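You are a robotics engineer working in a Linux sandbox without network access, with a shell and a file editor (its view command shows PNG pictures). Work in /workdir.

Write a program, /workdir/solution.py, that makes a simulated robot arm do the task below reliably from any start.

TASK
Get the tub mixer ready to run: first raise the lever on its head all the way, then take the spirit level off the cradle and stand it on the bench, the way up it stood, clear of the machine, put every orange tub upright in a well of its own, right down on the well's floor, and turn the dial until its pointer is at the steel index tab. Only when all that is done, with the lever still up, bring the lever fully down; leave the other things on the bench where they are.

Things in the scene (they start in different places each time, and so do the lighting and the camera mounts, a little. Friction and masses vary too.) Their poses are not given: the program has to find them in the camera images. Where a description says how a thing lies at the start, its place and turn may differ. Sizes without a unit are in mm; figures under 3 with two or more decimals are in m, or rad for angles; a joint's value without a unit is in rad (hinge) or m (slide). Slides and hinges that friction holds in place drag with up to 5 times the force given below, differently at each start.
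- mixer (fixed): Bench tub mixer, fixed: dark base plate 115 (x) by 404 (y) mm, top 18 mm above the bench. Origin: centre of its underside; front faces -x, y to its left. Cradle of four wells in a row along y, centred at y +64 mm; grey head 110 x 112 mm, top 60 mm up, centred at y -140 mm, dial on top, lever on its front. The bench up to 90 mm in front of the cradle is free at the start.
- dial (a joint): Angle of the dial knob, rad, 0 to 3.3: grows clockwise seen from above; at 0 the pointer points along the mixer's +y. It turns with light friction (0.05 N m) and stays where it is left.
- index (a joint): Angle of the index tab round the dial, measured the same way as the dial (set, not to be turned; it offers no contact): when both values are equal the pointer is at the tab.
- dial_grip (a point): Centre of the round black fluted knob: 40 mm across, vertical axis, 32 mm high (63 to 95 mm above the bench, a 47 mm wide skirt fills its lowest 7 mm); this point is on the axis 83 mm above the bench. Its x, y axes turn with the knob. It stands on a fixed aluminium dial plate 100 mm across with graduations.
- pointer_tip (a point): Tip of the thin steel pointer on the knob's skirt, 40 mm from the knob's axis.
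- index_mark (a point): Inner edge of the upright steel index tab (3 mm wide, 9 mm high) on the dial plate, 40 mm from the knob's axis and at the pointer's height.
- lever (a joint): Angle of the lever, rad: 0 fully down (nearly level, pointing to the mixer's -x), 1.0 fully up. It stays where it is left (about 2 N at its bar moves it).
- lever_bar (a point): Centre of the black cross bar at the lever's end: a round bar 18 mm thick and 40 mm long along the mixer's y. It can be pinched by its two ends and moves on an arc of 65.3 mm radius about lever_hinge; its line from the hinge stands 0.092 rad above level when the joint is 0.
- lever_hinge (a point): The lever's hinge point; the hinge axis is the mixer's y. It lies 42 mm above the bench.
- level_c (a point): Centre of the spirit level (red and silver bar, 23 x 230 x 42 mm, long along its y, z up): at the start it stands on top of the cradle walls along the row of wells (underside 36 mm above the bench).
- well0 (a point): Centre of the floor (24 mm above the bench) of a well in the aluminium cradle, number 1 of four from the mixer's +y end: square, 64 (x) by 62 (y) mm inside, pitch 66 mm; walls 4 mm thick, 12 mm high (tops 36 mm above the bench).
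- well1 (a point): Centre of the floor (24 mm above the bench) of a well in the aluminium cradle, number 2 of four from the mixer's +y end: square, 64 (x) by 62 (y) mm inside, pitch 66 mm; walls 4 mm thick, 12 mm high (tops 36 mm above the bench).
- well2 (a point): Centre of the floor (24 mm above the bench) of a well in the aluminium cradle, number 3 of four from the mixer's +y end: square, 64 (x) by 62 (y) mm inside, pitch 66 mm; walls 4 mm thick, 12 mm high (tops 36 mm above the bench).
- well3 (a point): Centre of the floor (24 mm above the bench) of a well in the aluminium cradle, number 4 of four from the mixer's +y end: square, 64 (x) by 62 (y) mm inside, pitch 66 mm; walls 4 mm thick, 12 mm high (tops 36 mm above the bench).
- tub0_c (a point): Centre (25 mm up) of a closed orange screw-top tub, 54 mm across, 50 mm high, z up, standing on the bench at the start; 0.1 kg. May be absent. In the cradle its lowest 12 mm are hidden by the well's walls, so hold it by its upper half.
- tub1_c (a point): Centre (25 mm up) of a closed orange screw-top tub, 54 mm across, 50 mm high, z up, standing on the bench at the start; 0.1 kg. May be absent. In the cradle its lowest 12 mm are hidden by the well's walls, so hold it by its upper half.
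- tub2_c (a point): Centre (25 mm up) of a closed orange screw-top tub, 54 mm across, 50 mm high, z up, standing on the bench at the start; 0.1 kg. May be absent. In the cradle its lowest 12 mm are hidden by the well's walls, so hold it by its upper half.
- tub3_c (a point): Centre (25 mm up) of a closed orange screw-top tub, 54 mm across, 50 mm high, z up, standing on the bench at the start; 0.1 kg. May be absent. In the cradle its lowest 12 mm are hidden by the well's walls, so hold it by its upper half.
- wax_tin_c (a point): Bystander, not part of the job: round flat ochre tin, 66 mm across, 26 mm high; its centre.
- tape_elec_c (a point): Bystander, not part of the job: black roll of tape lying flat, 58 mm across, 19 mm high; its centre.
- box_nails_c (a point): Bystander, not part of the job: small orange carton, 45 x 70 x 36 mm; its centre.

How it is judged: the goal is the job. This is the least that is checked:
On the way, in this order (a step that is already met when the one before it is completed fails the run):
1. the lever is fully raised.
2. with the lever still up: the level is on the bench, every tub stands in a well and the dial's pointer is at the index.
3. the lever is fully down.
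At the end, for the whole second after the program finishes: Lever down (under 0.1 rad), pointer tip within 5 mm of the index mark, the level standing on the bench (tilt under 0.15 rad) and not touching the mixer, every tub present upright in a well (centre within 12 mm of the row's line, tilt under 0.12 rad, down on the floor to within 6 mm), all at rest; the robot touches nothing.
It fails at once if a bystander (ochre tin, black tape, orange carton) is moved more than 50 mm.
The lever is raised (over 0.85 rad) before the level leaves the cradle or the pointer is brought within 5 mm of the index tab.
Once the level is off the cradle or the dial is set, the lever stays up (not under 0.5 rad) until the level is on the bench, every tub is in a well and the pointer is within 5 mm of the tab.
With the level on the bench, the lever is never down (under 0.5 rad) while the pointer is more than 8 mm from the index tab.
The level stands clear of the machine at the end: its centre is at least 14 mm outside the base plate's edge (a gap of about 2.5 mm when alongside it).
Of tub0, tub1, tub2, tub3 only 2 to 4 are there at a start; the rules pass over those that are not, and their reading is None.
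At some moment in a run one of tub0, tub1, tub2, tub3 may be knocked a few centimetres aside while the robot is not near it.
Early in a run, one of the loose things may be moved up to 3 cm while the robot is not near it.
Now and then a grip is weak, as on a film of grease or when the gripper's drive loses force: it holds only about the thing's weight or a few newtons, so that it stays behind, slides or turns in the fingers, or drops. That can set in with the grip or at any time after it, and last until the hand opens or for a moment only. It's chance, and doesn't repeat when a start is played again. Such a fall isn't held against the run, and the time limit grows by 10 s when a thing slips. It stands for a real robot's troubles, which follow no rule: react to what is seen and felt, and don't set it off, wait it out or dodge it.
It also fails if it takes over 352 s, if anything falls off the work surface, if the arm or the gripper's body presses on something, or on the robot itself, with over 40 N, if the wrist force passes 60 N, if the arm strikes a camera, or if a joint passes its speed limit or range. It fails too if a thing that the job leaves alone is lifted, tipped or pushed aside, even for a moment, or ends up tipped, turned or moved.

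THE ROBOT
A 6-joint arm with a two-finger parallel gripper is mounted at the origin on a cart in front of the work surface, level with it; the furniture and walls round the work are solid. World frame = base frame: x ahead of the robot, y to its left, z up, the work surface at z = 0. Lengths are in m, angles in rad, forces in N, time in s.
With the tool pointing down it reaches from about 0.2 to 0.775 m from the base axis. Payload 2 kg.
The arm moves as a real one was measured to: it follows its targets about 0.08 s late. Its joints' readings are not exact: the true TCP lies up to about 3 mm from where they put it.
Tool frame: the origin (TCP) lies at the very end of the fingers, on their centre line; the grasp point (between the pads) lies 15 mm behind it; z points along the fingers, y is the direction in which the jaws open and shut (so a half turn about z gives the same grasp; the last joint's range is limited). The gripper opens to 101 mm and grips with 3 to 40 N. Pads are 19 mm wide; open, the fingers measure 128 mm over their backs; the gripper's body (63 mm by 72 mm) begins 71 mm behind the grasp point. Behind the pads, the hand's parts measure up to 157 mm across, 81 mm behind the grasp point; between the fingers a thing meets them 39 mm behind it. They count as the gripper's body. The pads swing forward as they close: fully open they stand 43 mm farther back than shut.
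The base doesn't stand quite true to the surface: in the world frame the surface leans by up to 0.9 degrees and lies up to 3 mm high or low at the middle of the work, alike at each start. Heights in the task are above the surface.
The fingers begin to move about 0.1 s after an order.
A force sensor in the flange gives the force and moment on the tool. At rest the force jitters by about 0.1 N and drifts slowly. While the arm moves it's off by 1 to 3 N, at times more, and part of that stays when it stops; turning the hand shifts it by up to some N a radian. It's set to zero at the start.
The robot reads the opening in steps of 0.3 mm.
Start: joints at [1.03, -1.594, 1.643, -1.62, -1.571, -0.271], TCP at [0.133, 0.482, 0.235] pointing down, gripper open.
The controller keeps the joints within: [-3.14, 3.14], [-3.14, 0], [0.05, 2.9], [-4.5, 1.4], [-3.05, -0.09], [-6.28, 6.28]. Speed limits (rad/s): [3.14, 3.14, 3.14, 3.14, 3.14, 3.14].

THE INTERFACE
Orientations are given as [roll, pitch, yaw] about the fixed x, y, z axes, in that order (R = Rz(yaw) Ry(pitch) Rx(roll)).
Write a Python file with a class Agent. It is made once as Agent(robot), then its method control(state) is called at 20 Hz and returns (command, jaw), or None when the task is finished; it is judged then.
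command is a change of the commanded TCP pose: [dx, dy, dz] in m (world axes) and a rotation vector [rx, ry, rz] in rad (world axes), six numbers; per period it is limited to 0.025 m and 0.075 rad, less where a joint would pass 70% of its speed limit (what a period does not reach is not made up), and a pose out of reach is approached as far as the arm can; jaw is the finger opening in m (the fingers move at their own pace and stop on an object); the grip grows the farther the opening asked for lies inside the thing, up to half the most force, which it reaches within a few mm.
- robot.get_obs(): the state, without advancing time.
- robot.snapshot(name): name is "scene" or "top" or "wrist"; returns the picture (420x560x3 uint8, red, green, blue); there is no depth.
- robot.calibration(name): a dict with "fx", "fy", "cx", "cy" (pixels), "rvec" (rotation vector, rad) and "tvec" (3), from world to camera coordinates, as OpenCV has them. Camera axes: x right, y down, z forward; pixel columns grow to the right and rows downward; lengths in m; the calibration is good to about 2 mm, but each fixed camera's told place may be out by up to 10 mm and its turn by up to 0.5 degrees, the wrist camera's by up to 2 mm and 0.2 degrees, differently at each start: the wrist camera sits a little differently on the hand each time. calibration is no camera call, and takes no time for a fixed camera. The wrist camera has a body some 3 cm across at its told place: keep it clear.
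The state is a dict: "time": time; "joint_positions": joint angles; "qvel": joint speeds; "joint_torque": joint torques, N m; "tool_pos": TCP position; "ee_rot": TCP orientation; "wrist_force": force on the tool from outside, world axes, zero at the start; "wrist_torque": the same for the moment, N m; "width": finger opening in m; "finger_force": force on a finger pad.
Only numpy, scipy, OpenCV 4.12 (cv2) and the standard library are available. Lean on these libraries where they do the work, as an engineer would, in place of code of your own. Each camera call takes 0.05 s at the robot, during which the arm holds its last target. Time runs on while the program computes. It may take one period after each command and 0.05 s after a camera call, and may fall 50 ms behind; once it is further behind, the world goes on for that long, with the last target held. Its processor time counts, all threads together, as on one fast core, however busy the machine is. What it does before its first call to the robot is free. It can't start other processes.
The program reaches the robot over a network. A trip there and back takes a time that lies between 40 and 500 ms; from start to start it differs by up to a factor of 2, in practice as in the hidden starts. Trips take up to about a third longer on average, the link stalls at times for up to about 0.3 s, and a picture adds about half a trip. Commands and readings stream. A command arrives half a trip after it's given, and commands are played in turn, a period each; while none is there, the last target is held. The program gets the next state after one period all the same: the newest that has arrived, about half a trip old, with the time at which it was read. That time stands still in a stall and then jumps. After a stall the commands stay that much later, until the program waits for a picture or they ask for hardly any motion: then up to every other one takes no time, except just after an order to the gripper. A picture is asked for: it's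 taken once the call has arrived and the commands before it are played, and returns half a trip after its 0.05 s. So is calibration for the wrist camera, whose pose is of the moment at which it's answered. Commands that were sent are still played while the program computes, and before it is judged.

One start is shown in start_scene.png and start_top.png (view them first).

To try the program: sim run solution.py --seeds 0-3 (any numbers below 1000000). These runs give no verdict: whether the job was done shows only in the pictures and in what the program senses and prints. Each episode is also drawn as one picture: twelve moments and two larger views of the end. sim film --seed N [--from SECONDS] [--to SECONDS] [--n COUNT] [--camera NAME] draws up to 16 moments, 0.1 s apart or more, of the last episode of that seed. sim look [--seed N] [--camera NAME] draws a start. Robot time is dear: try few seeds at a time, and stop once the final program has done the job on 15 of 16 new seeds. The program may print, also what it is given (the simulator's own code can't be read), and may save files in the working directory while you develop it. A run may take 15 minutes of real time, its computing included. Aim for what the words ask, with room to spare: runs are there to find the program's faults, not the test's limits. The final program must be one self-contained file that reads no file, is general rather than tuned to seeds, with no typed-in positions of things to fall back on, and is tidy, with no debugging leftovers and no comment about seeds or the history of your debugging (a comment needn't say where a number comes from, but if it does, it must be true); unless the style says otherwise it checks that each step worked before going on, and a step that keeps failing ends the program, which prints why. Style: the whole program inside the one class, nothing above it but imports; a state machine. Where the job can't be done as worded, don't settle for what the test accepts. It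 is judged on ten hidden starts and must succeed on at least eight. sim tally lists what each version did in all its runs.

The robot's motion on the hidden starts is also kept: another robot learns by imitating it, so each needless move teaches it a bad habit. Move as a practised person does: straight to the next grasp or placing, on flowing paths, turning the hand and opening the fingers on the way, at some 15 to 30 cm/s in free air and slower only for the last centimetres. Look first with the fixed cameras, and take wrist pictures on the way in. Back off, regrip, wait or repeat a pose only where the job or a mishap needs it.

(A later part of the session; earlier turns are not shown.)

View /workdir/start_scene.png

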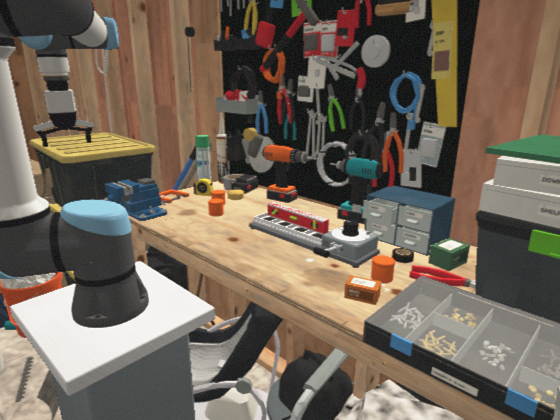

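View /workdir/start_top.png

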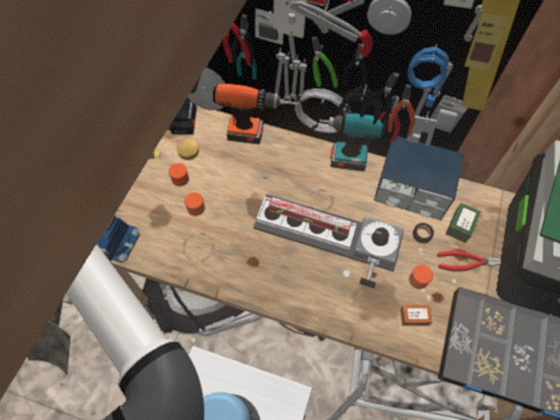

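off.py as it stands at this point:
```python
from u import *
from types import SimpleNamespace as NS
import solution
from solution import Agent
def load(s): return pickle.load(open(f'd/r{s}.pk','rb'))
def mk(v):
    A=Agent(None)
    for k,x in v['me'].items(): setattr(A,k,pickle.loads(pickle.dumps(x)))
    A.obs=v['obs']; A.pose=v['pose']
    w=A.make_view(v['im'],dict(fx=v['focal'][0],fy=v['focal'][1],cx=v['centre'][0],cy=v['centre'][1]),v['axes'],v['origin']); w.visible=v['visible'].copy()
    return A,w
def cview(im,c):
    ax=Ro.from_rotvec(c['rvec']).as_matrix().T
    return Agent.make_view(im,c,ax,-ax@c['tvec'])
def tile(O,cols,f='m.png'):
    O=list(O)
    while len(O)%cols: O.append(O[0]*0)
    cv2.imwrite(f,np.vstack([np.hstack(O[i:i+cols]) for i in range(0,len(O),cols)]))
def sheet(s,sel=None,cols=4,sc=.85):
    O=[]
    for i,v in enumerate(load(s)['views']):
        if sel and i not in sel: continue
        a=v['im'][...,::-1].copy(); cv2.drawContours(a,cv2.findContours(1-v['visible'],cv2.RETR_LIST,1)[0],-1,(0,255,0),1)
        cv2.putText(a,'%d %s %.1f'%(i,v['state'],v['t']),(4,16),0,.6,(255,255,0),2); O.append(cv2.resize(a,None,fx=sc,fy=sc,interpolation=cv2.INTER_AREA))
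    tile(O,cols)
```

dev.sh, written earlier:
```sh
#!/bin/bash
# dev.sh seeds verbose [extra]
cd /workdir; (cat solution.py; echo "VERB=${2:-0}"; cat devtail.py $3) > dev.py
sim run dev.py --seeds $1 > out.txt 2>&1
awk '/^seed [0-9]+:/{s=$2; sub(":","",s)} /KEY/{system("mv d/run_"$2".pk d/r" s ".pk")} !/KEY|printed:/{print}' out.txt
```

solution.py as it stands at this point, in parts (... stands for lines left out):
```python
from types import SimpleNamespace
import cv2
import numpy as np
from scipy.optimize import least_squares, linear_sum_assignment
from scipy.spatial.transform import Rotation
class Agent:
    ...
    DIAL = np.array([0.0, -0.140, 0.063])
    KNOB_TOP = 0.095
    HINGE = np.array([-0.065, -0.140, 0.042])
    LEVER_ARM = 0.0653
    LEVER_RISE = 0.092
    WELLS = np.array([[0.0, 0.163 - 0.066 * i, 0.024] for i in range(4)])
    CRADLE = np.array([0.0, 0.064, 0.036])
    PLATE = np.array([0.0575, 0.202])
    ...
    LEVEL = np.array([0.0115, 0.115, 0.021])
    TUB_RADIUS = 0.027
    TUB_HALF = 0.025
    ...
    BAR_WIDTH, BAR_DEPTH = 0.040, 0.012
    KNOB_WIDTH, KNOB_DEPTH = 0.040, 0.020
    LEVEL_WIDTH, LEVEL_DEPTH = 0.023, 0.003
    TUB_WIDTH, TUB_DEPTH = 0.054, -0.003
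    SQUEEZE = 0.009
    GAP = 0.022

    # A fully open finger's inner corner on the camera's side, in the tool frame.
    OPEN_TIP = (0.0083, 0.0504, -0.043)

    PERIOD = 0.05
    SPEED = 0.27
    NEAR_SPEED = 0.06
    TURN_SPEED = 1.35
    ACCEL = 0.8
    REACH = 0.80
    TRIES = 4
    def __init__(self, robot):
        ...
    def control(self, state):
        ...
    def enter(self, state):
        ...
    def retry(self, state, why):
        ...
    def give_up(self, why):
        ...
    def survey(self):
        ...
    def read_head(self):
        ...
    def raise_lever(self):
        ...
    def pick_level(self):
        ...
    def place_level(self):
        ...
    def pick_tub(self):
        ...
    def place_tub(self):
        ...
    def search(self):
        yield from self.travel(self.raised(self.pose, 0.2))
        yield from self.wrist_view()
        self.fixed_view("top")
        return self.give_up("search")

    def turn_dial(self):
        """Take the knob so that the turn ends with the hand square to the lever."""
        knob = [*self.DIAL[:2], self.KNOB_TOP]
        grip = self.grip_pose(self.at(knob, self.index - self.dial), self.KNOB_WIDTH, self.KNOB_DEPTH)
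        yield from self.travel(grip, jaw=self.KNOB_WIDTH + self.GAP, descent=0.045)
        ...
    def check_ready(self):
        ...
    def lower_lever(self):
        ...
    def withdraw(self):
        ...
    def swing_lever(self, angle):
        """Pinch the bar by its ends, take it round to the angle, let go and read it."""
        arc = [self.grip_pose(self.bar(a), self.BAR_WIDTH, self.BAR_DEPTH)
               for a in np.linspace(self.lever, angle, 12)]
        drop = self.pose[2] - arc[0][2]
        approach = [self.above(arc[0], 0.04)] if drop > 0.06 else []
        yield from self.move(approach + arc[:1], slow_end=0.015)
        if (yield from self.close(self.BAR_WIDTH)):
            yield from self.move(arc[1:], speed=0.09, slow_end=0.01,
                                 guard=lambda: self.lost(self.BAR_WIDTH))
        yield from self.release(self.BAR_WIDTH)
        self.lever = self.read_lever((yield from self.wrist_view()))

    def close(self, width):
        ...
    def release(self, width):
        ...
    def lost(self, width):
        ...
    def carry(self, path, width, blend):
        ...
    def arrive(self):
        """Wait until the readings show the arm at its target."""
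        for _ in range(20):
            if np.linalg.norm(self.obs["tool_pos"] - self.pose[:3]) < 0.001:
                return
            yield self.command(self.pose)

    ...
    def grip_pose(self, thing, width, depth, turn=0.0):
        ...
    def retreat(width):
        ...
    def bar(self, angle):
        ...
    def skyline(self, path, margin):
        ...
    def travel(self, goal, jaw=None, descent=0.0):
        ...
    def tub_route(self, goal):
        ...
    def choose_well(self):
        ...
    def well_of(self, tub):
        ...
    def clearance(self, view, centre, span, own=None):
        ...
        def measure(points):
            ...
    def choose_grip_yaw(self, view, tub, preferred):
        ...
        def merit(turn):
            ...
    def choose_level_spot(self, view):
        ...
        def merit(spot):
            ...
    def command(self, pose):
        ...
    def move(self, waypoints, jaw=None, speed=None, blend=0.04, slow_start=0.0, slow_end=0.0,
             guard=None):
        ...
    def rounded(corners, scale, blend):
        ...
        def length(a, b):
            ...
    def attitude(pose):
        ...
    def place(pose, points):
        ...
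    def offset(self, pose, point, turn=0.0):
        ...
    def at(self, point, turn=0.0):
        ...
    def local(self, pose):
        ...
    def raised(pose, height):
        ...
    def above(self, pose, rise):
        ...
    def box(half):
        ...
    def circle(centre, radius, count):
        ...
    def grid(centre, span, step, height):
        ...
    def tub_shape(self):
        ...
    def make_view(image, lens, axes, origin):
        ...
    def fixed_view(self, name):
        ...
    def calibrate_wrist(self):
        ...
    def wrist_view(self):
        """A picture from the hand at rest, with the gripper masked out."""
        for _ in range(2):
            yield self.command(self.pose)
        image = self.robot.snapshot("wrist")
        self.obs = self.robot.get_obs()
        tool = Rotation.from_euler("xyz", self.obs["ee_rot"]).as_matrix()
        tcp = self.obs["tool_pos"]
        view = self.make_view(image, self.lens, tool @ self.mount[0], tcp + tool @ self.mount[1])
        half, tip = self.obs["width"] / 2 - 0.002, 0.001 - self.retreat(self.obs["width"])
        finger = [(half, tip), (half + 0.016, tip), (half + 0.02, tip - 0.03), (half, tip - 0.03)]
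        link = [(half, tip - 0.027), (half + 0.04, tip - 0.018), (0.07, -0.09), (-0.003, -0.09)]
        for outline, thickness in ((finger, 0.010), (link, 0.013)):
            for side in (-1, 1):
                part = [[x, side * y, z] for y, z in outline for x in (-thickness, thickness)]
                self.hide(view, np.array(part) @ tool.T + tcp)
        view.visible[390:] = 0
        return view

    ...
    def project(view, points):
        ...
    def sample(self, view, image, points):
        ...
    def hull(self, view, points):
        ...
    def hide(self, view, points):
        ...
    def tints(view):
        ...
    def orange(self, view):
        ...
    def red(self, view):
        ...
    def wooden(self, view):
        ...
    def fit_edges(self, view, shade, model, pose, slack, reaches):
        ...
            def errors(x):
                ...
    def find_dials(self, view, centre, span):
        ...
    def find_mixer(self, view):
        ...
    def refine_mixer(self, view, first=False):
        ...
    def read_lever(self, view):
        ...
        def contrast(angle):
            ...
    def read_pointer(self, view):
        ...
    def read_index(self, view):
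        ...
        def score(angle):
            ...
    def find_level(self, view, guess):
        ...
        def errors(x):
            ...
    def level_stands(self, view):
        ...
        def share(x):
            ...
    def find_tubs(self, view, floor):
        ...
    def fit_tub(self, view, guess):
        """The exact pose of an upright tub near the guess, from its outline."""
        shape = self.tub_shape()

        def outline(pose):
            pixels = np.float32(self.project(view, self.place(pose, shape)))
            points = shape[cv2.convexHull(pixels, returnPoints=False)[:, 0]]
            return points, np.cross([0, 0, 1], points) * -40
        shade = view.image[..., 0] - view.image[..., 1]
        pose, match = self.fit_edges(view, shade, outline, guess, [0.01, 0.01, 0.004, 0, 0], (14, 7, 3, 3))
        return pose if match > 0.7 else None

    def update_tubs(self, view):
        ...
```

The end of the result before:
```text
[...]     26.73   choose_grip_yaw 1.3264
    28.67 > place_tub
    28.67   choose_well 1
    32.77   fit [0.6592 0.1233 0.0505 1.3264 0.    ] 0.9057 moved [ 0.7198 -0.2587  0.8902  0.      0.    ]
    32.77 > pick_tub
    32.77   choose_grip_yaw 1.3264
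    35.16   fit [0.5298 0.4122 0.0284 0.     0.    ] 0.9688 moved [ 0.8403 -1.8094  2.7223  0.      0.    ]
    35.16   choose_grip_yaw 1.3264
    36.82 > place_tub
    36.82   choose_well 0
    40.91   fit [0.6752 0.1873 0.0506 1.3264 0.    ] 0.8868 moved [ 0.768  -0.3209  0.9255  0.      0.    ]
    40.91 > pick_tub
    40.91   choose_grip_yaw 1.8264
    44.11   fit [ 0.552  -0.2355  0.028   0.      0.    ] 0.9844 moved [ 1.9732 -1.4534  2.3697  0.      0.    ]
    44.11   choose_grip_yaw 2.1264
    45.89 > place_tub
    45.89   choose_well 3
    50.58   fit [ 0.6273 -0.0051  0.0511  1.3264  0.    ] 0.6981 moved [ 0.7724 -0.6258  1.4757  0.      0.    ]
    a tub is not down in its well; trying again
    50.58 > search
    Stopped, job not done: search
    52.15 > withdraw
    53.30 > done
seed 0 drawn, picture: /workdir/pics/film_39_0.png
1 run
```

```bash
cd /workdir; cat >> off.py <<'E'
def trace(s,t0=0,t1=1e9,every=1):
    for st,o,p,j in load(s)['log'][::every]:
        if t0<=o['time']<=t1: print('%-11s %.2f'%(st,o['time']),np.round(o['tool_pos']*1e3,1),np.round((p[:3]-o['tool_pos'])*1e3,1),'yaw %.2f j %.1f w %.1f f %.1f'%(p[3],j*1e3,o['width']*1e3,o['finger_force']),np.round(o['wrist_force'],1),np.round(o['wrist_torque'][2],2))
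E
python3 -c "
from off import *
sheet(0); trace(0,5.8,9); trace(0,12,16,2); trace(0,19.2,24.5,2)"
```

View /workdir/m.png

```text
raise_lever 5.83 [533.4 -83.2 107.8] [-57.7   8.9 -50.5] yaw -0.24 j 62.0 w 61.9 f 0.0 [ 5.8 -7.3 -0.2] -0.07
raise_lever 5.86 [527.7 -82.3 104.3] [-52.5   8.1 -52.9] yaw -0.24 j 62.0 w 61.9 f 0.0 [ 5.3 -7.4  0.3] -0.08
raise_lever 5.93 [510.7 -79.7  93.9] [-35.5   5.5 -46.7] yaw -0.24 j 62.0 w 61.9 f 0.0 [ 6.  -6.2  1.1] -0.07
raise_lever 5.97 [501.8 -78.3  87.8] [-26.5   4.1 -44. ] yaw -0.24 j 62.0 w 61.9 f 0.0 [ 5.1 -7.1  1.1] -0.08
raise_lever 6.02 [493.7 -77.   81.6] [-18.4   2.9 -40.8] yaw -0.24 j 62.0 w 61.9 f 0.0 [ 3.8 -6.2  0.7] -0.07
raise_lever 6.08 [484.7 -75.6  72.8] [ -9.4   1.4 -34.9] yaw -0.24 j 62.0 w 61.9 f 0.0 [ 3.9 -5.7  0.2] -0.09
raise_lever 6.13 [479.1 -74.7  64.9] [ -3.8   0.5 -29.5] yaw -0.24 j 62.0 w 61.9 f 0.0 [ 3.4 -7.   0.2] -0.07
raise_lever 6.18 [476.6 -74.4  58.6] [ -1.3   0.2 -24.9] yaw -0.24 j 62.0 w 61.9 f 0.0 [ 3.9 -6.8  0.7] -0.07
raise_lever 6.22 [475.8 -74.2  54.6] [ -0.5   0.  -21.9] yaw -0.24 j 62.0 w 61.9 f 0.0 [ 4.2 -8.   0. ] -0.08
raise_lever 6.28 [475.2 -74.1  48.2] [  0.1  -0.  -15.8] yaw -0.24 j 62.0 w 61.9 f 0.0 [ 3.7 -6.6 -0.2] -0.08
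raise_lever 6.33 [475.2 -74.2  44.5] [  0.1  -0.  -12.1] yaw -0.24 j 31.0 w 61.9 f 0.0 [ 4.4 -6.9  0.4] -0.08
raise_lever 6.38 [475.2 -74.2  41.4] [ 0.1 -0.  -9. ] yaw -0.24 j 31.0 w 61.9 f 0.0 [ 4.7 -6.9  0.4] -0.07
raise_lever 6.42 [475.2 -74.2  39.4] [ 0. -0. -7.] yaw -0.24 j 31.0 w 61.9 f 0.0 [ 3.8 -6.6 -0.2] -0.06
raise_lever 6.47 [475.2 -74.2  36.3] [ 0.1 -0.  -3.9] yaw -0.24 j 31.0 w 61.9 f 0.0 [ 4.3 -6.3  0.4] -0.05
raise_lever 6.53 [475.2 -74.2  34.2] [ 0.  -0.  -1.8] yaw -0.24 j 31.0 w 61.9 f 0.0 [ 4.3 -7.2  0.1] -0.06
raise_lever 6.58 [475.2 -74.2  33.1] [ 0.1 -0.  -0.7] yaw -0.24 j 31.0 w 61.9 f 0.0 [ 4.3 -6.6 -0.2] -0.07
raise_lever 6.63 [475.2 -74.2  32.5] [ 0.1 -0.  -0.1] yaw -0.24 j 31.0 w 61.9 f 0.0 [ 4.4 -6.4  0.2] -0.06
raise_lever 6.67 [475.2 -74.2  32.4] [ 0.1 -0.   0. ] yaw -0.24 j 31.0 w 61.6 f 0.0 [ 4.6 -6.4  0.4] -0.09
raise_lever 6.73 [475.2 -74.2  32.4] [ 0. -0.  0.] yaw -0.24 j 31.0 w 54.8 f 0.0 [ 4.8 -6.5  0.2] -0.08
raise_lever 6.78 [475.3 -74.2  32.4] [ 0. -0.  0.] yaw -0.24 j 31.0 w 48.6 f 0.0 [ 4.5 -6.2  0.2] -0.06
raise_lever 6.83 [475.3 -74.2  32.4] [ 0. -0.  0.] yaw -0.24 j 31.0 w 43.2 f 0.0 [ 4.7 -6.3  0.2] -0.07
raise_lever 6.87 [475.2 -74.4  32.5] [0.1 0.2 0.4] yaw -0.24 j 31.0 w 39.5 f 21.6 [ 0.8 -7.4  4.8] 0.0
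raise_lever 6.93 [475.2 -74.4  32.5] [0.3 0.1 1.7] yaw -0.24 j 31.0 w 39.5 f 21.4 [ 2.8 -6.9  2.8] -0.03
raise_lever 6.97 [475.2 -74.4  32.5] [0.7 0.  4.4] yaw -0.24 j 31.0 w 39.5 f 21.4 [ 2.8 -6.9  2.6] -0.03
raise_lever 7.03 [475.2 -74.4  32.5] [ 1.4 -0.1  8.2] yaw -0.24 j 31.0 w 39.5 f 21.4 [ 2.9 -7.2  2.6] -0.01
raise_lever 7.08 [475.2 -74.4  32.5] [ 2.5 -0.4 12.5] yaw -0.24 j 31.0 w 39.5 f 21.4 [ 3.  -7.   2.4] 0.01
raise_lever 7.11 [475.2 -74.4  32.5] [ 3.9 -0.8 16.8] yaw -0.24 j 31.0 w 39.5 f 21.4 [ 2.6 -6.8  2.5] -0.03
raise_lever 7.15 [475.2 -74.4  32.5] [ 5.5 -1.2 20.9] yaw -0.24 j 31.0 w 39.5 f 21.4 [ 2.8 -7.   2.2] -0.04
raise_lever 7.22 [475.2 -74.3  32.7] [ 7.6 -1.7 24.7] yaw -0.24 j 31.0 w 39.5 f 21.1 [ 8.2 -8.8 -9.8] -0.03
raise_lever 7.28 [475.3 -74.3  33.7] [ 9.7 -2.3 27.7] yaw -0.24 j 31.0 w 39.5 f 21.6 [ 10.6  -9.8 -13.6] -0.05
raise_lever 7.33 [475.6 -74.4  36.2] [11.8 -2.8 28.9] yaw -0.24 j 31.0 w 39.5 f 21.9 [ 10.7 -10.4 -15.2] -0.08
raise_lever 7.38 [476.2 -74.5  39.6] [13.9 -3.4 29. ] yaw -0.24 j 31.0 w 39.5 f 22.0 [ 10.1 -10.  -15. ] -0.11
raise_lever 7.42 [477.  -74.7  42.9] [16.1 -3.9 29. ] yaw -0.24 j 31.0 w 39.5 f 22.1 [  8.4  -9.2 -15.5] -0.12
raise_lever 7.47 [478.  -74.9  46.3] [18.2 -4.5 28.7] yaw -0.24 j 31.0 w 39.5 f 22.1 [  8.1  -9.  -15.4] -0.13
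raise_lever 7.51 [479.1 -75.2  49.8] [20.3 -5.  28.1] yaw -0.24 j 31.0 w 39.5 f 22.1 [  7.   -8.4 -15.5] -0.13
raise_lever 7.58 [481.3 -75.8  55.1] [21.1 -5.2 25. ] yaw -0.24 j 31.0 w 39.5 f 22.0 [  5.2  -8.3 -15.6] -0.12
raise_lever 7.62 [482.9 -76.1  58.3] [22.  -5.4 23.5] yaw -0.24 j 31.0 w 39.5 f 21.9 [  3.3  -8.1 -14.6] -0.11
raise_lever 7.67 [485.4 -76.8  62.6] [21.6 -5.3 20.5] yaw -0.24 j 31.0 w 39.5 f 21.8 [ -0.5  -7.3 -13. ] -0.12
raise_lever 7.72 [487.8 -77.3  66.1] [20.5 -5.1 17.8] yaw -0.24 j 31.0 w 39.5 f 21.9 [ -3.2  -6.3 -11.5] -0.1
raise_lever 7.78 [490.9 -78.1  70. ] [18.1 -4.5 14.3] yaw -0.24 j 31.0 w 39.5 f 22.0 [-5.8 -5.1 -8.4] -0.1
raise_lever 7.83 [493.8 -78.8  73. ] [15.4 -3.8 11.3] yaw -0.24 j 31.0 w 39.5 f 22.3 [-8.7 -4.7 -4.7] -0.13
raise_lever 7.86 [495.3 -79.2  74.5] [13.9 -3.4  9.9] yaw -0.24 j 62.0 w 39.5 f 22.4 [-8.9 -4.9 -2.9] -0.12
raise_lever 7.93 [499.8 -80.3  78.3] [ 9.4 -2.3  6. ] yaw -0.24 j 62.0 w 39.5 f 22.7 [-11.2  -3.2  -0.1] -0.13
raise_lever 7.97 [501.6 -80.8  79.7] [ 7.6 -1.9  4.7] yaw -0.24 j 62.0 w 39.5 f 22.8 [-11.8  -4.1   1.2] -0.11
raise_lever 8.03 [504.5 -81.5  81.8] [ 4.7 -1.1  2.6] yaw -0.24 j 62.0 w 39.5 f 23.1 [-11.9  -3.9   2.6] -0.14
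raise_lever 8.08 [506.  -81.9  82.7] [ 3.2 -0.7  1.6] yaw -0.24 j 62.0 w 39.5 f 23.2 [-11.4  -3.2   3.3] -0.13
raise_lever 8.13 [506.9 -82.1  83.2] [ 2.3 -0.5  1.1] yaw -0.24 j 62.0 w 39.5 f 23.2 [-11.4  -3.8   2.9] -0.12
raise_lever 8.17 [507.2 -82.2  83.4] [ 2.  -0.5  1. ] yaw -0.24 j 62.0 w 39.5 f 23.2 [-11.6  -3.7   3.1] -0.13
raise_lever 8.23 [507.6 -82.2  83.5] [ 1.6 -0.4  0.8] yaw -0.24 j 62.0 w 40.6 f 0.0 [ 5.5 -6.  -0.6] -0.06
pick_level  8.28 [508.9 -82.5  84.1] [ 0.3 -0.1  0.7] yaw -0.24 j 45.0 w 45.4 f 0.0 [ 4.7 -6.6  0.2] -0.06
pick_level  8.70 [509.2 -82.6  84.4] [ 0.  -0.   1.9] yaw -0.24 j 45.0 w 61.9 f 0.0 [ 4.3 -6.6  0. ] -0.06
pick_level  8.78 [509.2 -82.6  84.4] [0.  0.  4.7] yaw -0.24 j 45.0 w 61.9 f 0.0 [ 4.5 -6.8 -0. ] -0.08
pick_level  8.82 [509.2 -82.6  84.4] [-0.   0.   9.5] yaw -0.24 j 45.0 w 61.9 f 0.0 [ 4.1 -6.7  0.1] -0.08
pick_level  8.87 [509.2 -82.6  84.4] [ 0.   0.  16.5] yaw -0.24 j 45.0 w 61.9 f 0.0 [ 4.1 -6.7  0. ] -0.07
pick_level  8.93 [509.2 -82.6  84.4] [ 0.1  0.1 24.8] yaw -0.24 j 45.0 w 61.9 f 0.0 [ 4.1 -6.8  0.2] -0.05
pick_level  8.97 [509.1 -82.6  84.6] [ 1.   1.2 33.2] yaw -0.24 j 45.0 w 61.9 f 0.0 [ 4.3 -7.3 -0.2] -0.08
pick_level  12.04 [651.   96.2 122.6] [  6.5   5.5 -42.5] yaw 1.35 j 45.0 w 44.9 f 0.0 [ 0.8 -0.6  0. ] -0.01
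pick_level  12.16 [654.1  98.7 114.6] [  3.5   2.9 -45. ] yaw 1.35 j 45.0 w 44.9 f 0.0 [ 0.4  0.3 -0.2] 0.01
pick_level  12.26 [656.3 100.4 104.8] [  1.3   1.2 -41.5] yaw 1.35 j 45.0 w 44.9 f 0.0 [-0.3  1.5  0.8] 0.01
pick_level  12.36 [657.5 101.4  89.8] [  0.1   0.2 -32.5] yaw 1.35 j 45.0 w 44.9 f 0.0 [ 0.4  1.  -0.4] 0.0
pick_level  12.45 [657.4 101.7  76.4] [  0.2  -0.  -23.5] yaw 1.35 j 45.0 w 44.9 f 0.0 [-1.5  0.4  0.1] 0.0
pick_level  12.55 [657.4 101.7  67.3] [  0.2  -0.  -15.9] yaw 1.35 j 45.0 w 44.9 f 0.0 [-0.5  0.8  0.6] -0.01
pick_level  12.66 [657.6 101.7  60.7] [ 0.   0.  -9.3] yaw 1.35 j 14.0 w 44.9 f 0.0 [-0.   0.   0.7] -0.0
pick_level  12.76 [657.5 101.7  55.2] [ 0.1  0.  -3.8] yaw 1.35 j 14.0 w 44.9 f 0.0 [-0.6  0.5  0.5] -0.02
pick_level  12.86 [657.5 101.7  52. ] [ 0.1 -0.  -0.6] yaw 1.35 j 14.0 w 44.9 f 0.0 [-0.5 -0.  -0.1] -0.0
pick_level  12.94 [657.5 101.7  51.4] [ 0.1 -0.   0. ] yaw 1.35 j 14.0 w 44.9 f 0.0 [-0.4 -0.1  0.4] 0.0
pick_level  13.03 [657.6 101.6  51.4] [0. 0. 0.] yaw 1.35 j 14.0 w 34.6 f 0.0 [-0.3 -0.1  0.4] 0.0
place_level 13.14 [657.7 101.6  51.6] [-0.1  0.   0.2] yaw 1.35 j 14.0 w 22.4 f 18.9 [ 1.  -0.7 -0.1] -0.0
place_level 13.26 [657.7 101.6  51.6] [-0.1  0.   3.3] yaw 1.35 j 14.0 w 22.4 f 19.4 [ 0.  -0.1  2. ] 0.01
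place_level 13.36 [657.7 101.6  51.6] [-0.2  0.   9.3] yaw 1.35 j 14.0 w 22.4 f 19.4 [-0.3  0.1  2. ] 0.0
place_level 13.44 [657.7 101.6  51.6] [-2.9  0.4 17.4] yaw 1.35 j 14.0 w 22.4 f 19.3 [0.1 0.1 0.9] -0.0
place_level 13.56 [657.3 101.7  52.6] [-12.8   1.6  21.5] yaw 1.35 j 14.0 w 22.4 f 18.8 [-0.7  0.  -3.3] 0.0
place_level 13.66 [657.2 101.7  56.9] [-31.    3.9  17.8] yaw 1.34 j 14.0 w 22.4 f 18.8 [-0.5 -0.1 -3.6] -0.0
place_level 13.76 [656.4 101.7  63.9] [-54.3   6.8  10.8] yaw 1.34 j 14.0 w 22.4 f 18.8 [ 0.3  0.1 -3.5] -0.01
place_level 13.84 [652.2 102.2  70.1] [-69.9   8.8   4.6] yaw 1.33 j 14.0 w 22.4 f 18.8 [ 0.4 -0.4 -2.1] 0.01
place_level 13.96 [637.2 104.1  74.1] [-67.5   8.5  -3.2] yaw 1.33 j 14.0 w 22.4 f 18.8 [-0.7 -0.1 -1.1] 0.0
place_level 14.06 [616.  106.7  74.4] [-52.3   6.5 -13.7] yaw 1.33 j 14.0 w 22.4 f 18.8 [ 0.1  1.4 -2.4] -0.01
place_level 14.16 [593.4 109.6  74.4] [-30.2   3.7 -28.2] yaw 1.33 j 14.0 w 22.4 f 18.8 [-0.9  1.1 -2.5] 0.0
place_level 14.26 [576.7 111.8  73.3] [-13.5   1.6 -36.9] yaw 1.33 j 14.0 w 22.4 f 18.8 [-0.9  0.1 -2.6] -0.0
place_level 14.34 [568.2 112.8  68.5] [ -5.    0.5 -38.2] yaw 1.33 j 14.0 w 22.4 f 18.8 [-1.   0.3 -1.4] 0.01
place_level 14.45 [563.7 113.4  55.7] [ -0.5  -0.  -31.4] yaw 1.33 j 14.0 w 22.4 f 18.8 [-0.9  0.5 -2.6] -0.01
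place_level 14.55 [562.9 113.4  42.5] [  0.3  -0.  -23.4] yaw 1.33 j 14.0 w 22.4 f 18.8 [-0.3  0.1 -3.6] 0.02
place_level 14.64 [562.8 113.4  34.7] [  0.4  -0.  -17.9] yaw 1.33 j 14.0 w 22.4 f 18.8 [-0.3 -0.2 -3.2] -0.03
place_level 14.74 [562.9 113.4  28.5] [  0.3  -0.  -11.8] yaw 1.33 j 14.0 w 22.4 f 18.8 [-0.4 -0.1 -2.6] -0.0
place_level 14.86 [562.9 113.4  21.7] [ 0.3 -0.  -5. ] yaw 1.33 j 14.0 w 22.4 f 18.8 [-0.8 -0.1 -2.9] -0.01
place_level 14.96 [562.9 113.4  17.7] [ 0.3 -0.  -1. ] yaw 1.33 j 14.0 w 22.4 f 18.8 [-0.6  0.5 -2.7] -0.0
place_level 15.06 [562.9 113.4  16.5] [ 0.3 -0.   0.2] yaw 1.33 j 45.0 w 22.4 f 18.8 [-0.5  0.5 -2.5] -0.0
place_level 15.15 [562.9 113.4  16.4] [ 0.3 -0.   0.3] yaw 1.33 j 45.0 w 22.4 f 18.8 [-1.   0.2 -2.3] -0.0
place_level 15.26 [563.  113.4  16.4] [ 0.2 -0.   0.3] yaw 1.33 j 45.0 w 22.4 f 18.8 [-0.7  0.1 -2.2] -0.01
place_level 15.36 [563.  113.4  16.4] [ 0.2 -0.   0.3] yaw 1.33 j 45.0 w 23.0 f 2.1 [-1.1 -0.1 -0.9] -0.0
pick_tub    15.85 [563.2 113.3  16.7] [-0.  -0.   1.9] yaw 1.33 j 76.0 w 44.9 f 0.0 [-0.7  0.2  0.4] -0.0
pick_tub    15.93 [563.2 113.3  16.7] [ 0.  -0.   9.6] yaw 1.33 j 76.0 w 44.9 f 0.0 [-0.4  0.1  0.5] -0.01
pick_tub    19.25 [524.7 206.4  42. ] [  0.2   0.  -19.5] yaw 2.73 j 76.0 w 76.1 f 0.0 [-7.7 -3.7 -0.1] -0.03
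pick_tub    19.34 [524.7 206.5  35.3] [  0.1   0.  -13.7] yaw 2.73 j 76.0 w 76.1 f 0.0 [-7.3 -4.1 -0.9] -0.03
pick_tub    19.43 [524.8 206.5  29.8] [ 0.   0.  -8.1] yaw 2.73 j 45.0 w 76.1 f 0.0 [-7.  -3.4  0.4] -0.02
pick_tub    19.54 [524.8 206.5  24.5] [ 0.1  0.  -2.8] yaw 2.73 j 45.0 w 76.1 f 0.0 [-6.6 -3.8  0.5] -0.03
pick_tub    19.65 [524.7 206.5  22. ] [ 0.1  0.  -0.3] yaw 2.73 j 45.0 w 76.1 f 0.0 [-6.8 -3.3  0.6] -0.03
pick_tub    19.75 [524.8 206.5  21.6] [0. 0. 0.] yaw 2.73 j 45.0 w 75.5 f 0.0 [-6.9 -3.6  0.6] -0.02
pick_tub    19.84 [524.8 206.5  21.7] [ 0. -0.  0.] yaw 2.73 j 45.0 w 64.8 f 0.0 [-6.7 -3.3  0.4] -0.03
pick_tub    19.93 [524.8 206.5  21.7] [-0. -0.  0.] yaw 2.73 j 45.0 w 53.1 f 8.9 [-10.1  -4.7  13.8] -0.02
place_tub   20.05 [525.  206.5  21.9] [-0.2 -0.   1.3] yaw 2.73 j 45.0 w 52.8 f 20.9 [-7.1 -3.4  3.2] -0.04
place_tub   20.12 [525.  206.5  21.9] [-0.2 -0.   5.8] yaw 2.73 j 45.0 w 52.8 f 20.9 [-7.1 -3.3  3.4] -0.03
place_tub   20.24 [525.  206.5  21.9] [-0.2 -0.  13.5] yaw 2.73 j 45.0 w 52.8 f 20.9 [-6.9 -3.3  3.6] -0.03
place_tub   20.33 [524.9 206.5  22. ] [-0.1 -0.  27.6] yaw 2.73 j 45.0 w 52.8 f 20.6 [-6.9 -3.6 -0.7] -0.05
place_tub   20.43 [524.6 206.4  23.8] [ 0.9 -0.8 45. ] yaw 2.72 j 45.0 w 52.8 f 20.7 [-6.5 -3.8 -1.6] -0.02
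place_tub   20.54 [524.6 206.4  29.3] [ 4.3 -5.1 51.9] yaw 2.68 j 45.0 w 52.8 f 20.7 [-6.8 -3.7 -1.6] -0.03
place_tub   20.65 [524.5 206.4  39.6] [ 10.1 -12.2  45.9] yaw 2.61 j 45.0 w 52.8 f 20.7 [-6.5 -4.1 -2.7] -0.02
place_tub   20.74 [524.6 206.3  54.3] [ 18.3 -22.4  31.3] yaw 2.51 j 45.0 w 52.8 f 20.7 [-8.3 -3.8 -3. ] -0.03
place_tub   20.85 [526.8 204.3  73.3] [ 25.5 -32.1  12.3] yaw 2.40 j 45.0 w 52.8 f 20.7 [-7.  -3.5  0.6] -0.02
place_tub   20.94 [530.5 199.8  82.5] [ 31.2 -39.3   3.1] yaw 2.29 j 45.0 w 52.8 f 20.7 [-7.7 -3.6 -0.4] -0.01
place_tub   21.03 [536.2 192.6  85.4] [ 34.9 -43.9   0.1] yaw 2.18 j 45.0 w 52.8 f 20.7 [-7.6 -2.2 -1.2] -0.03
place_tub   21.15 [546.  180.1  85.5] [ 34.6 -43.2   0. ] yaw 2.06 j 45.0 w 52.8 f 20.7 [-6.  -1.6 -0.6] -0.01
place_tub   21.23 [553.8 170.3  85.5] [ 36.2 -45.2   0.1] yaw 1.95 j 45.0 w 52.8 f 20.7 [-4.7 -2.4 -1.4] 0.0
place_tub   21.35 [564.8 156.6  85.5] [ 34.6 -43.2   0.1] yaw 1.84 j 45.0 w 52.8 f 20.7 [-5.5 -1.5 -0.5] -0.0
place_tub   21.43 [571.8 147.8  85.5] [ 37.  -46.1   0.1] yaw 1.73 j 45.0 w 52.8 f 20.7 [-4.9  0.4 -1.6] -0.02
place_tub   21.54 [582.8 134.   85.5] [ 35.4 -44.1   0.1] yaw 1.62 j 45.0 w 52.8 f 20.7 [-5.5  0.2 -0.4] 0.0
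place_tub   21.65 [593.  121.3  85.5] [ 34.5 -43.1   0.1] yaw 1.50 j 45.0 w 52.8 f 20.7 [-4.2  1.3 -0.8] -0.01
place_tub   21.75 [602.4 109.6  85.5] [ 33.1 -41.2  -0.6] yaw 1.41 j 45.0 w 52.8 f 20.7 [-3.2  2.  -1.1] -0.0
place_tub   21.85 [611.9  97.8  85.5] [ 28.7 -35.8  -6.4] yaw 1.35 j 45.0 w 52.8 f 20.7 [-1.   0.3  0.4] 0.0
place_tub   21.93 [619.7  88.   85.5] [ 22.7 -28.3 -16.8] yaw 1.33 j 45.0 w 52.8 f 20.7 [-1.9  0.8  0.7] -0.0
place_tub   22.04 [629.5  75.7  85.4] [ 13.  -16.2 -24.2] yaw 1.33 j 45.0 w 52.8 f 20.7 [-1.3  0.4 -0.3] -0.02
place_tub   22.15 [637.4  66.1  83.1] [  5.2  -6.5 -28. ] yaw 1.33 j 45.0 w 52.8 f 20.7 [-0.5  0.4 -0.8] -0.01
place_tub   22.15 [637.4  66.1  83.1] [  5.2  -6.5 -33.9] yaw 1.33 j 45.0 w 52.8 f 20.7 [-0.5  0.4 -0.8] -0.01
place_tub   22.35 [642.3  59.6  65.9] [  0.2  -0.  -21. ] yaw 1.33 j 45.0 w 52.8 f 20.7 [-0.5  1.  -1.3] -0.01
place_tub   22.45 [642.2  59.5  61.1] [  0.4   0.  -17.5] yaw 1.33 j 45.0 w 52.8 f 20.7 [-0.2  0.5 -1.2] 0.01
place_tub   22.54 [642.6  59.5  59.9] [ -0.    0.  -16.4] yaw 1.33 j 45.0 w 52.8 f 20.7 [-0.1  0.2 -0.1] -0.01
place_tub   22.65 [642.5  59.6  54.1] [  0.   -0.  -10.5] yaw 1.33 j 45.0 w 52.8 f 20.7 [-0.7  0.  -0.6] -0.01
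place_tub   22.74 [642.4  59.6  48.8] [ 0.1 -0.  -5.2] yaw 1.33 j 45.0 w 52.8 f 20.7 [-0.3  0.3 -0.4] -0.02
place_tub   22.82 [642.4  59.6  45.3] [ 0.1 -0.  -1.7] yaw 1.33 j 45.0 w 52.8 f 22.7 [-4.3  2.2 22.2] 0.0
place_tub   22.94 [643.4  59.5  45.3] [-0.9  0.1 -1.7] yaw 1.33 j 45.0 w 52.8 f 22.4 [-3.2  0.9 20.1] -0.0
place_tub   23.04 [643.4  59.5  45.3] [-0.9  0.1 -1.7] yaw 1.33 j 45.0 w 52.8 f 22.4 [-2.9  0.7 19.3] 0.01
place_tub   23.14 [643.4  59.5  45.3] [-0.9  0.1 -1.7] yaw 1.33 j 45.0 w 52.8 f 22.4 [-3.1  0.8 18.9] -0.0
place_tub   23.25 [643.4  59.5  45.3] [-0.9  0.1 -1.7] yaw 1.33 j 45.0 w 52.8 f 22.3 [-3.   0.6 19. ] 0.0
place_tub   23.33 [643.4  59.5  45.3] [-0.9  0.1 -1.7] yaw 1.33 j 45.0 w 52.8 f 22.3 [-3.1  0.7 19.1] -0.01
place_tub   23.43 [643.4  59.5  45.3] [-0.9  0.1 -1.7] yaw 1.33 j 45.0 w 52.8 f 22.3 [-3.   0.6 19.1] 0.01
place_tub   23.55 [643.4  59.5  45.3] [-0.9  0.1 -1.7] yaw 1.33 j 76.0 w 52.8 f 22.3 [-3.1  0.6 19.3] 0.01
place_tub   23.64 [643.4  59.5  45.3] [-0.9  0.1 -1.7] yaw 1.33 j 76.0 w 52.8 f 22.3 [-3.1  0.5 19.2] 0.01
place_tub   23.72 [643.4  59.5  45.3] [-0.9  0.1 -1.7] yaw 1.33 j 76.0 w 52.8 f 22.3 [-3.2  0.8 19.1] -0.01
place_tub   23.81 [643.4  59.5  45.3] [-0.9  0.1 -1.7] yaw 1.33 j 76.0 w 52.8 f 22.3 [-3.2  0.6 19.2] 0.0
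pick_tub    24.43 [642.5  59.6  43.6] [-0.  -0.   1.9] yaw 1.33 j 76.0 w 76.1 f 0.0 [ 0.1  0.4 -0.1] -0.01
```

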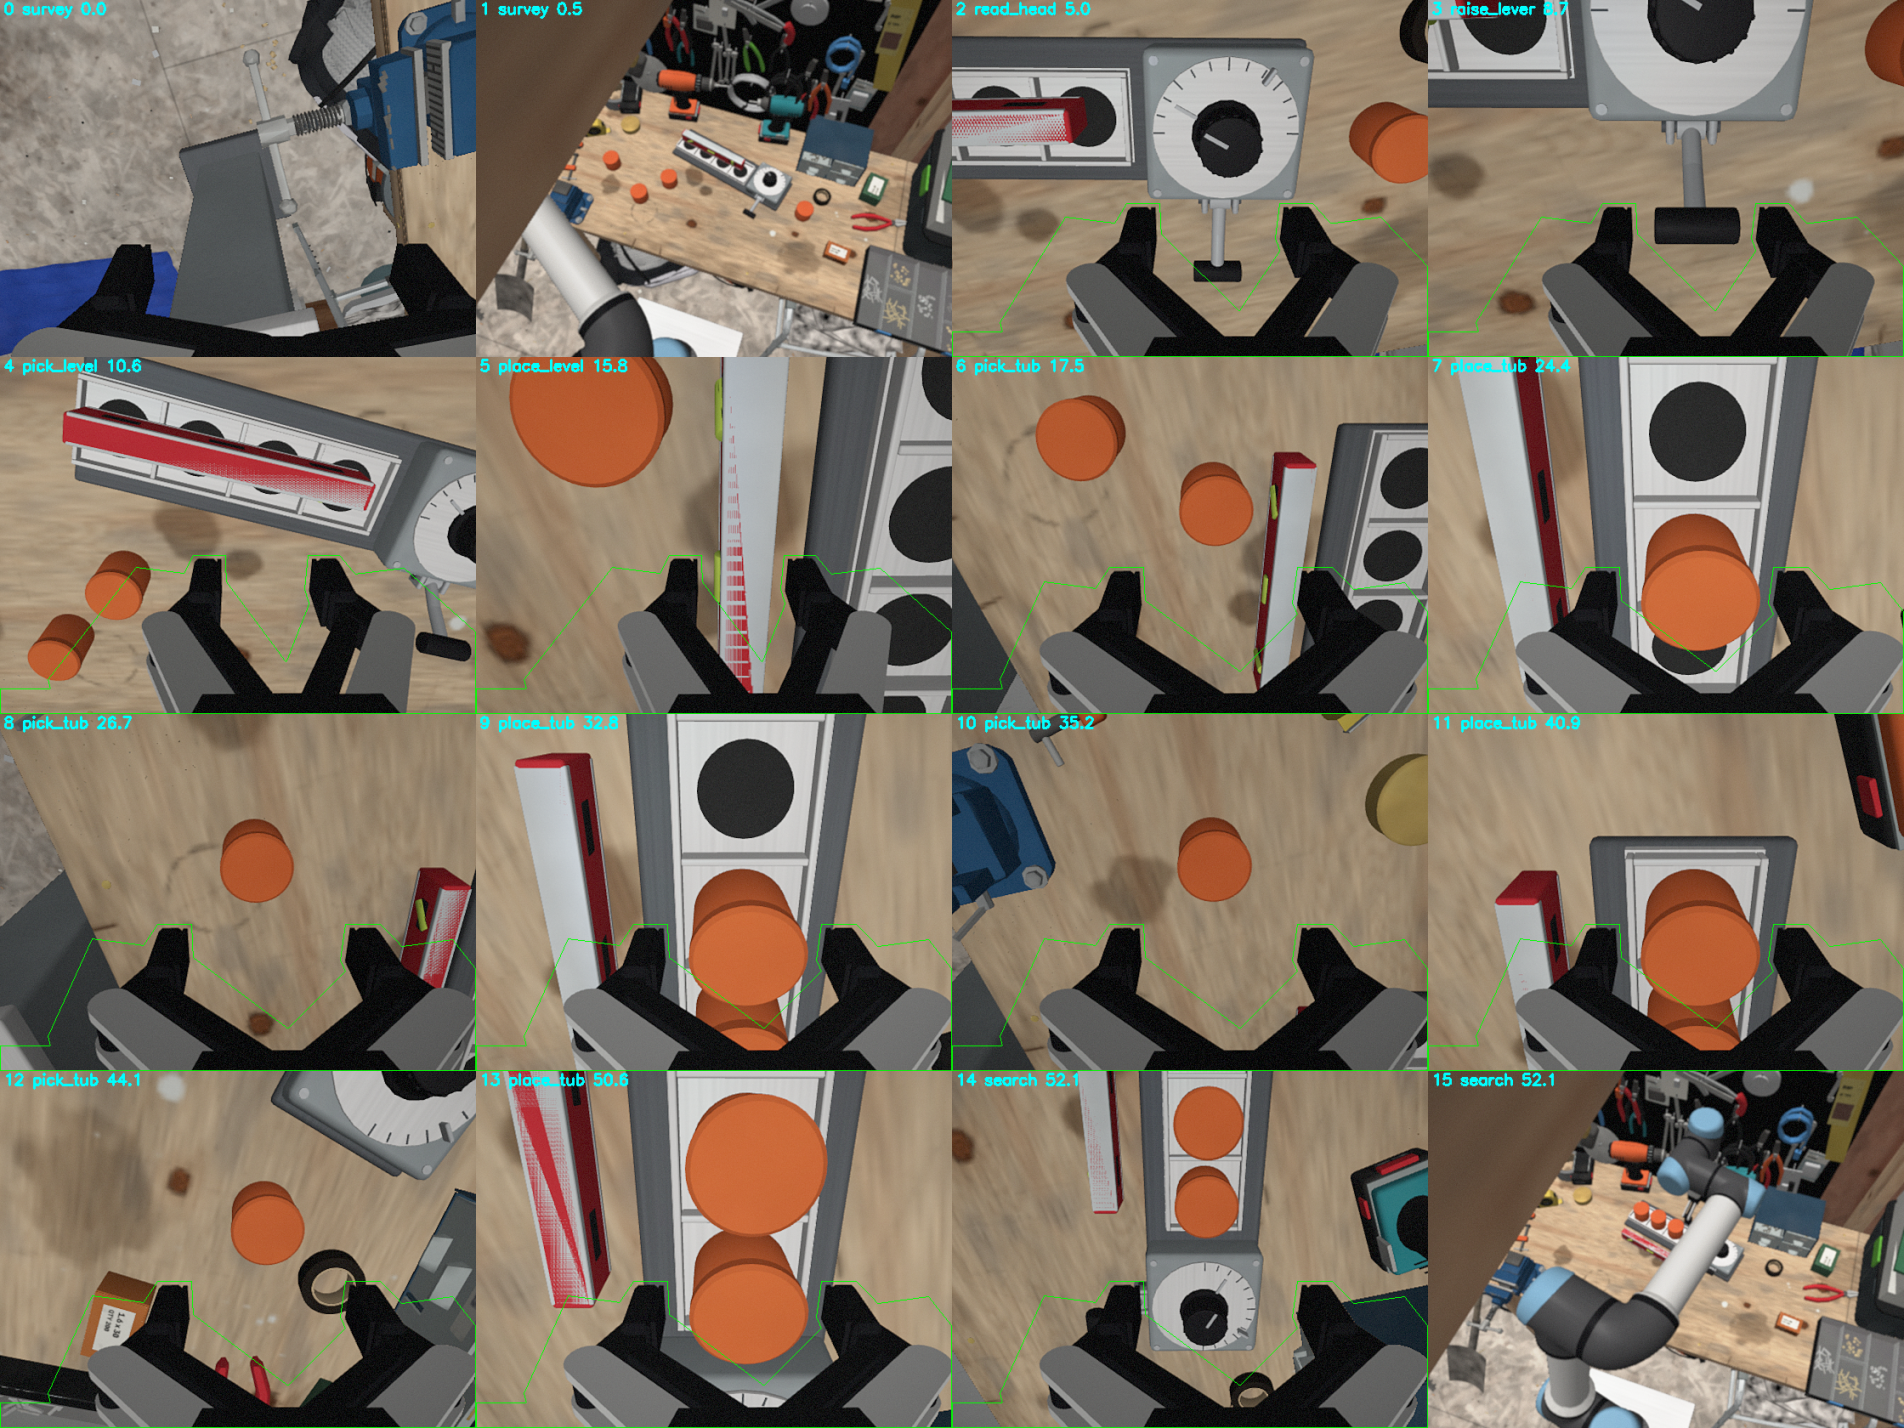

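```bash
cd /workdir; python3 - <<'E'
s=open('solution.py').read()
def rep(a,b):
    global s
    assert a in s,a
    s=s.replace(a,b)
rep("(0.0083, 0.0504, -0.043)","(0.0091, 0.0504, -0.0439)")
rep('''        finger = [(half, tip), (half + 0.016, tip), (half + 0.02, tip - 0.03), (half, tip - 0.03)]
        link = [(half, tip - 0.027), (half + 0.04, tip - 0.018), (0.07, -0.09), (-0.003, -0.09)]
        for outline, thickness in ((finger, 0.010), (link, 0.013)):
''','''        finger = [(half, tip), (half + 0.015, tip), (half + 0.018, tip - 0.03), (half, tip - 0.03)]
        link = [(half + 0.003, tip - 0.031), (half + 0.031, tip - 0.029), (0.045, -0.09), (0.002, -0.09)]
        for outline, thickness in ((finger, 0.010), (link, 0.008)):
''')
rep('''            points = shape[cv2.convexHull(pixels, returnPoints=False)[:, 0]]
''','''            rim = cv2.convexHull(pixels, returnPoints=False)[:, 0]
            beyond = pixels[rim] + 0.15 * (pixels[rim] - pixels[rim].mean(axis=0))
            merged = cv2.remap(orange, beyond[None], None, cv2.INTER_NEAREST)[0] > 0
            points = shape[rim[~merged]] if merged.mean() < 0.5 else shape[rim]
''')
rep('''        shape = self.tub_shape()

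''','''        shape = self.tub_shape()
        orange = np.uint8(self.orange(view))

''')
rep("np.linspace(self.lever, angle, 12)","np.linspace(self.lever, angle + 0.02 * np.sign(angle - 0.5), 12)")
rep('''        for _ in range(20):
            if np.linalg.norm(self.obs["tool_pos"] - self.pose[:3]) < 0.001:
''','''        for _ in range(20):
            miss = np.linalg.norm(self.obs["tool_pos"] - self.pose[:3])
            if miss < 0.001 or (miss < 0.005 and abs(self.obs["qvel"]).max() < 0.02):
''')
rep('''        yield from self.travel(self.raised(self.pose, 0.2))
        yield from self.wrist_view()
        self.fixed_view("top")
        return self.give_up("search")
''','''        yield from self.travel(self.raised(self.pose, 0.2))
        view = yield from self.wrist_view()
        self.fixed_view("scene")
        seen = [self.fit_tub(view, t) for t in self.find_tubs(view, self.mixer[2])]
        for t in seen:
            if t is not None and all(np.linalg.norm(t[:2] - o[:2]) > 0.04 for o in self.tubs):
                self.tubs.append(t)
                return "pick_tub"
        return self.give_up("search")
''')
open('solution.py','w').write(s)
E
./dev.sh 1-6 1 | grep -vE "fit|choose_well"
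```

```text
seed 1: ran (56.41 s, 0.4 s of it while the program computed)
  peaks (forces smoothed over 0.04 s; joint_speed as a share of its limit): {'wrist_N': 21.74, 'joint_speed': 0.43}
    0.00 > survey
    0.41 > read_head
    4.42   read_lever 0.0
    4.42   read_pointer 0.5791
    4.42   read_index 2.7265
    4.42 > raise_lever
    8.07   read_lever 1.0
    8.07 > pick_level
    9.99   find_level [0.5983 0.1575 0.0579 0.2129 0.    ]
    12.43 > place_level
    14.97   level_stands True
    14.97 > pick_tub
    14.97   choose_grip_yaw 1.1935
    16.99   choose_grip_yaw 1.1935
    18.63 > place_tub
    22.02 > pick_tub
    22.02   choose_grip_yaw 1.7935
    24.05   choose_grip_yaw 1.7935
    25.68 > place_tub
    28.73 > pick_tub
    28.73   choose_grip_yaw 1.1935
    30.76   choose_grip_yaw 1.1935
    32.36 > place_tub
    35.29 > pick_tub
    35.29   choose_grip_yaw 1.7935
    38.87   choose_grip_yaw 1.7935
    40.58 > place_tub
    44.92 > pick_tub
    44.92 > turn_dial
    49.68 > check_ready
    50.83   read_pointer 2.719
    50.83   read_lever 1.0
    50.83 > lower_lever
    54.16   read_lever 0.0
    54.16 > withdraw
    54.91 > done
seed 2: ran (63.15 s, 0.4 s of it while the program computed)
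  peaks (forces smoothed over 0.04 s; joint_speed as a share of its limit): {'wrist_N': 23.07, 'joint_speed': 0.43}
    0.00 > survey
    0.40 > read_head
    4.54   read_lever 0.0
    4.54   read_pointer 0.7999
    4.54   read_index 2.467
    4.54 > raise_lever
    8.21   read_lever 1.0
    8.21 > pick_level
    10.15   find_level [ 0.6078  0.1107  0.0575 -0.2518  0.    ]
    12.54 > place_level
    14.97   level_stands True
    14.97 > pick_tub
    14.97   choose_grip_yaw 1.3617
    16.99   choose_grip_yaw 1.3617
    18.65 > place_tub
    22.15 > pick_tub
    22.15   choose_grip_yaw 1.3617
    24.31   choose_grip_yaw 1.3617
    26.01 > place_tub
    29.06 > pick_tub
    29.06   choose_grip_yaw 0.4617
    31.69   choose_grip_yaw 0.0617
    33.44 > place_tub
    a tub slipped; trying again
    34.94 > search
    36.23 > pick_tub
    36.23   choose_grip_yaw 0.5617
    37.88   choose_grip_yaw 0.0617
    39.67 > place_tub
    43.36 > pick_tub
    43.36   choose_grip_yaw 1.3617
    46.58   choose_grip_yaw 1.2617
    48.18 > place_tub
    52.19 > pick_tub
    52.19 > turn_dial
    56.44 > check_ready
    57.54   read_pointer 2.4629
    57.54   read_lever 1.0
    57.54 > lower_lever
    60.92   read_lever 0.0
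    60.92 > withdraw
    61.68 > done
seed 3: ran (62.08 s, 0.36 s of it while the program computed)
  peaks (forces smoothed over 0.04 s; joint_speed as a share of its limit): {'wrist_N': 21.35, 'joint_speed': 0.43}
    0.00 > survey
    0.42 > read_head
    4.82   read_lever 0.0
    4.82   read_pointer 0.7469
    4.82   read_index 2.5175
    4.82 > raise_lever
    8.47   read_lever 1.0
    8.47 > pick_level
    10.38   find_level [0.5707 0.0125 0.0583 0.0044 0.    ]
    12.83 > place_level
    15.32   level_stands True
    15.32 > pick_tub
    15.32   choose_grip_yaw 1.6087
    17.32   choose_grip_yaw 1.6087
    18.93 > place_tub
    a tub slipped; trying again
    20.32 > search
    21.62 > pick_tub
    21.62   choose_grip_yaw 1.6087
    23.02   choose_grip_yaw 1.6087
    24.62 > place_tub
    27.77 > pick_tub
    27.77   choose_grip_yaw 1.6087
    30.18   choose_grip_yaw 1.7087
    31.83 > place_tub
    35.15 > pick_tub
    35.15   choose_grip_yaw 1.7087
    37.61   choose_grip_yaw 1.7087
    39.22 > place_tub
    42.52 > pick_tub
    42.52   choose_grip_yaw 1.6087
    45.45   choose_grip_yaw 2.4087
    47.45 > place_tub
    51.01 > pick_tub
    51.01 > turn_dial
    55.36 > check_ready
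    56.49   read_pointer 2.5119
    56.49   read_lever 1.0
    56.49 > lower_lever
    59.87   read_lever 0.0
    59.87 > withdraw
    60.62 > done
seed 4: ran (49.43 s, 0.28 s of it while the program computed)
  peaks (forces smoothed over 0.04 s; joint_speed as a share of its limit): {'wrist_N': 23.91, 'joint_speed': 0.43}
    0.00 > survey
    0.46 > read_head
    4.55   read_lever 0.0
    4.55   read_pointer 0.6167
    4.55   read_index 2.6401
    4.55 > raise_lever
    8.12   read_lever 1.0
    8.12 > pick_level
    10.00   find_level [ 0.6113  0.1617  0.058  -0.245   0.    ]
    12.38 > place_level
    15.03   level_stands True
    15.03 > pick_tub
    15.03   choose_grip_yaw 2.5599
    17.15   choose_grip_yaw 2.5599
    18.80 > place_tub
    22.07 > pick_tub
    22.07   choose_grip_yaw 1.3599
    24.03   choose_grip_yaw 1.3599
    25.70 > place_tub
    28.52 > pick_tub
    28.52   choose_grip_yaw 0.7599
    31.94   choose_grip_yaw 0.7599
    33.55 > place_tub
    38.09 > pick_tub
    38.09 > turn_dial
    42.74 > check_ready
    43.89   read_pointer 2.6341
    43.89   read_lever 1.0
    43.89 > lower_lever
    47.19   read_lever 0.0
    47.19 > withdraw
    47.95 > done
seed 5: ran (50.08 s, 0.3 s of it while the program computed)
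  peaks (forces smoothed over 0.04 s; joint_speed as a share of its limit): {'wrist_N': 23.04, 'joint_speed': 0.43}
    0.00 > survey
    0.33 > read_head
    4.05   read_lever 0.0
    4.05   read_pointer 0.4075
    4.05   read_index 2.6499
    4.05 > raise_lever
    7.51   read_lever 1.0
    7.51 > pick_level
    9.34   find_level [ 0.5667  0.1821  0.0581 -0.1589  0.    ]
    11.63 > place_level
    13.98   level_stands True
    13.98 > pick_tub
    13.98   choose_grip_yaw 1.5587
    15.86   choose_grip_yaw 1.5587
    17.46 > place_tub
    20.40 > pick_tub
    20.40   choose_grip_yaw 1.4587
    22.18   choose_grip_yaw 1.0587
    23.88 > place_tub
    26.56 > pick_tub
    26.56   choose_grip_yaw 2.7587
    30.35   choose_grip_yaw 2.7587
    31.90 > place_tub
    36.58 > pick_tub
    36.58 > turn_dial
    41.54 > check_ready
    42.69   read_pointer 2.6399
    42.69   read_lever 1.0
    42.69 > lower_lever
    45.81   read_lever 0.87
    the lever is not fully down; trying again
    45.81 > lower_lever
    47.88   read_lever 0.0
    47.88 > withdraw
    48.64 > done
seed 6: ran (51.44 s, 0.31 s of it while the program computed)
  peaks (forces smoothed over 0.04 s; joint_speed as a share of its limit): {'wrist_N': 21.91, 'joint_speed': 0.43}
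    0.00 > survey
    0.48 > read_head
    4.73   read_lever 0.0
    4.73   read_pointer 0.2845
    4.73   read_index 2.7604
    4.73 > raise_lever
    8.42   read_lever 1.0
    8.42 > pick_level
    10.40   find_level [ 0.6636  0.1626  0.0574 -0.0803  0.    ]
    12.91 > place_level
    15.63   level_stands True
    15.63 > pick_tub
    15.63   choose_grip_yaw 1.6054
    17.61   choose_grip_yaw 1.7054
    19.29 > place_tub
    22.52 > pick_tub
    22.52   choose_grip_yaw 1.6054
    24.76   choose_grip_yaw 1.6054
    26.56 > place_tub
    29.92 > pick_tub
    29.92   choose_grip_yaw 1.5054
    33.20   choose_grip_yaw 1.5054
    34.83 > place_tub
    38.98 > pick_tub
    38.98 > turn_dial
    44.27 > check_ready
    45.51   read_pointer 2.757
    45.51   read_lever 1.0
    45.51 > lower_lever
    49.17   read_lever 0.0
    49.17 > withdraw
    49.92 > done
seed 1 drawn, picture: /workdir/pics/film_45_1.png
seed 2 drawn, picture: /workdir/pics/film_45_2.png
seed 3 drawn, picture: /workdir/pics/film_45_3.png
seed 4 drawn, picture: /workdir/pics/film_45_4.png
seed 5 drawn, picture: /workdir/pics/film_45_5.png
seed 6 drawn, picture: /workdir/pics/film_45_6.png
6 run
```

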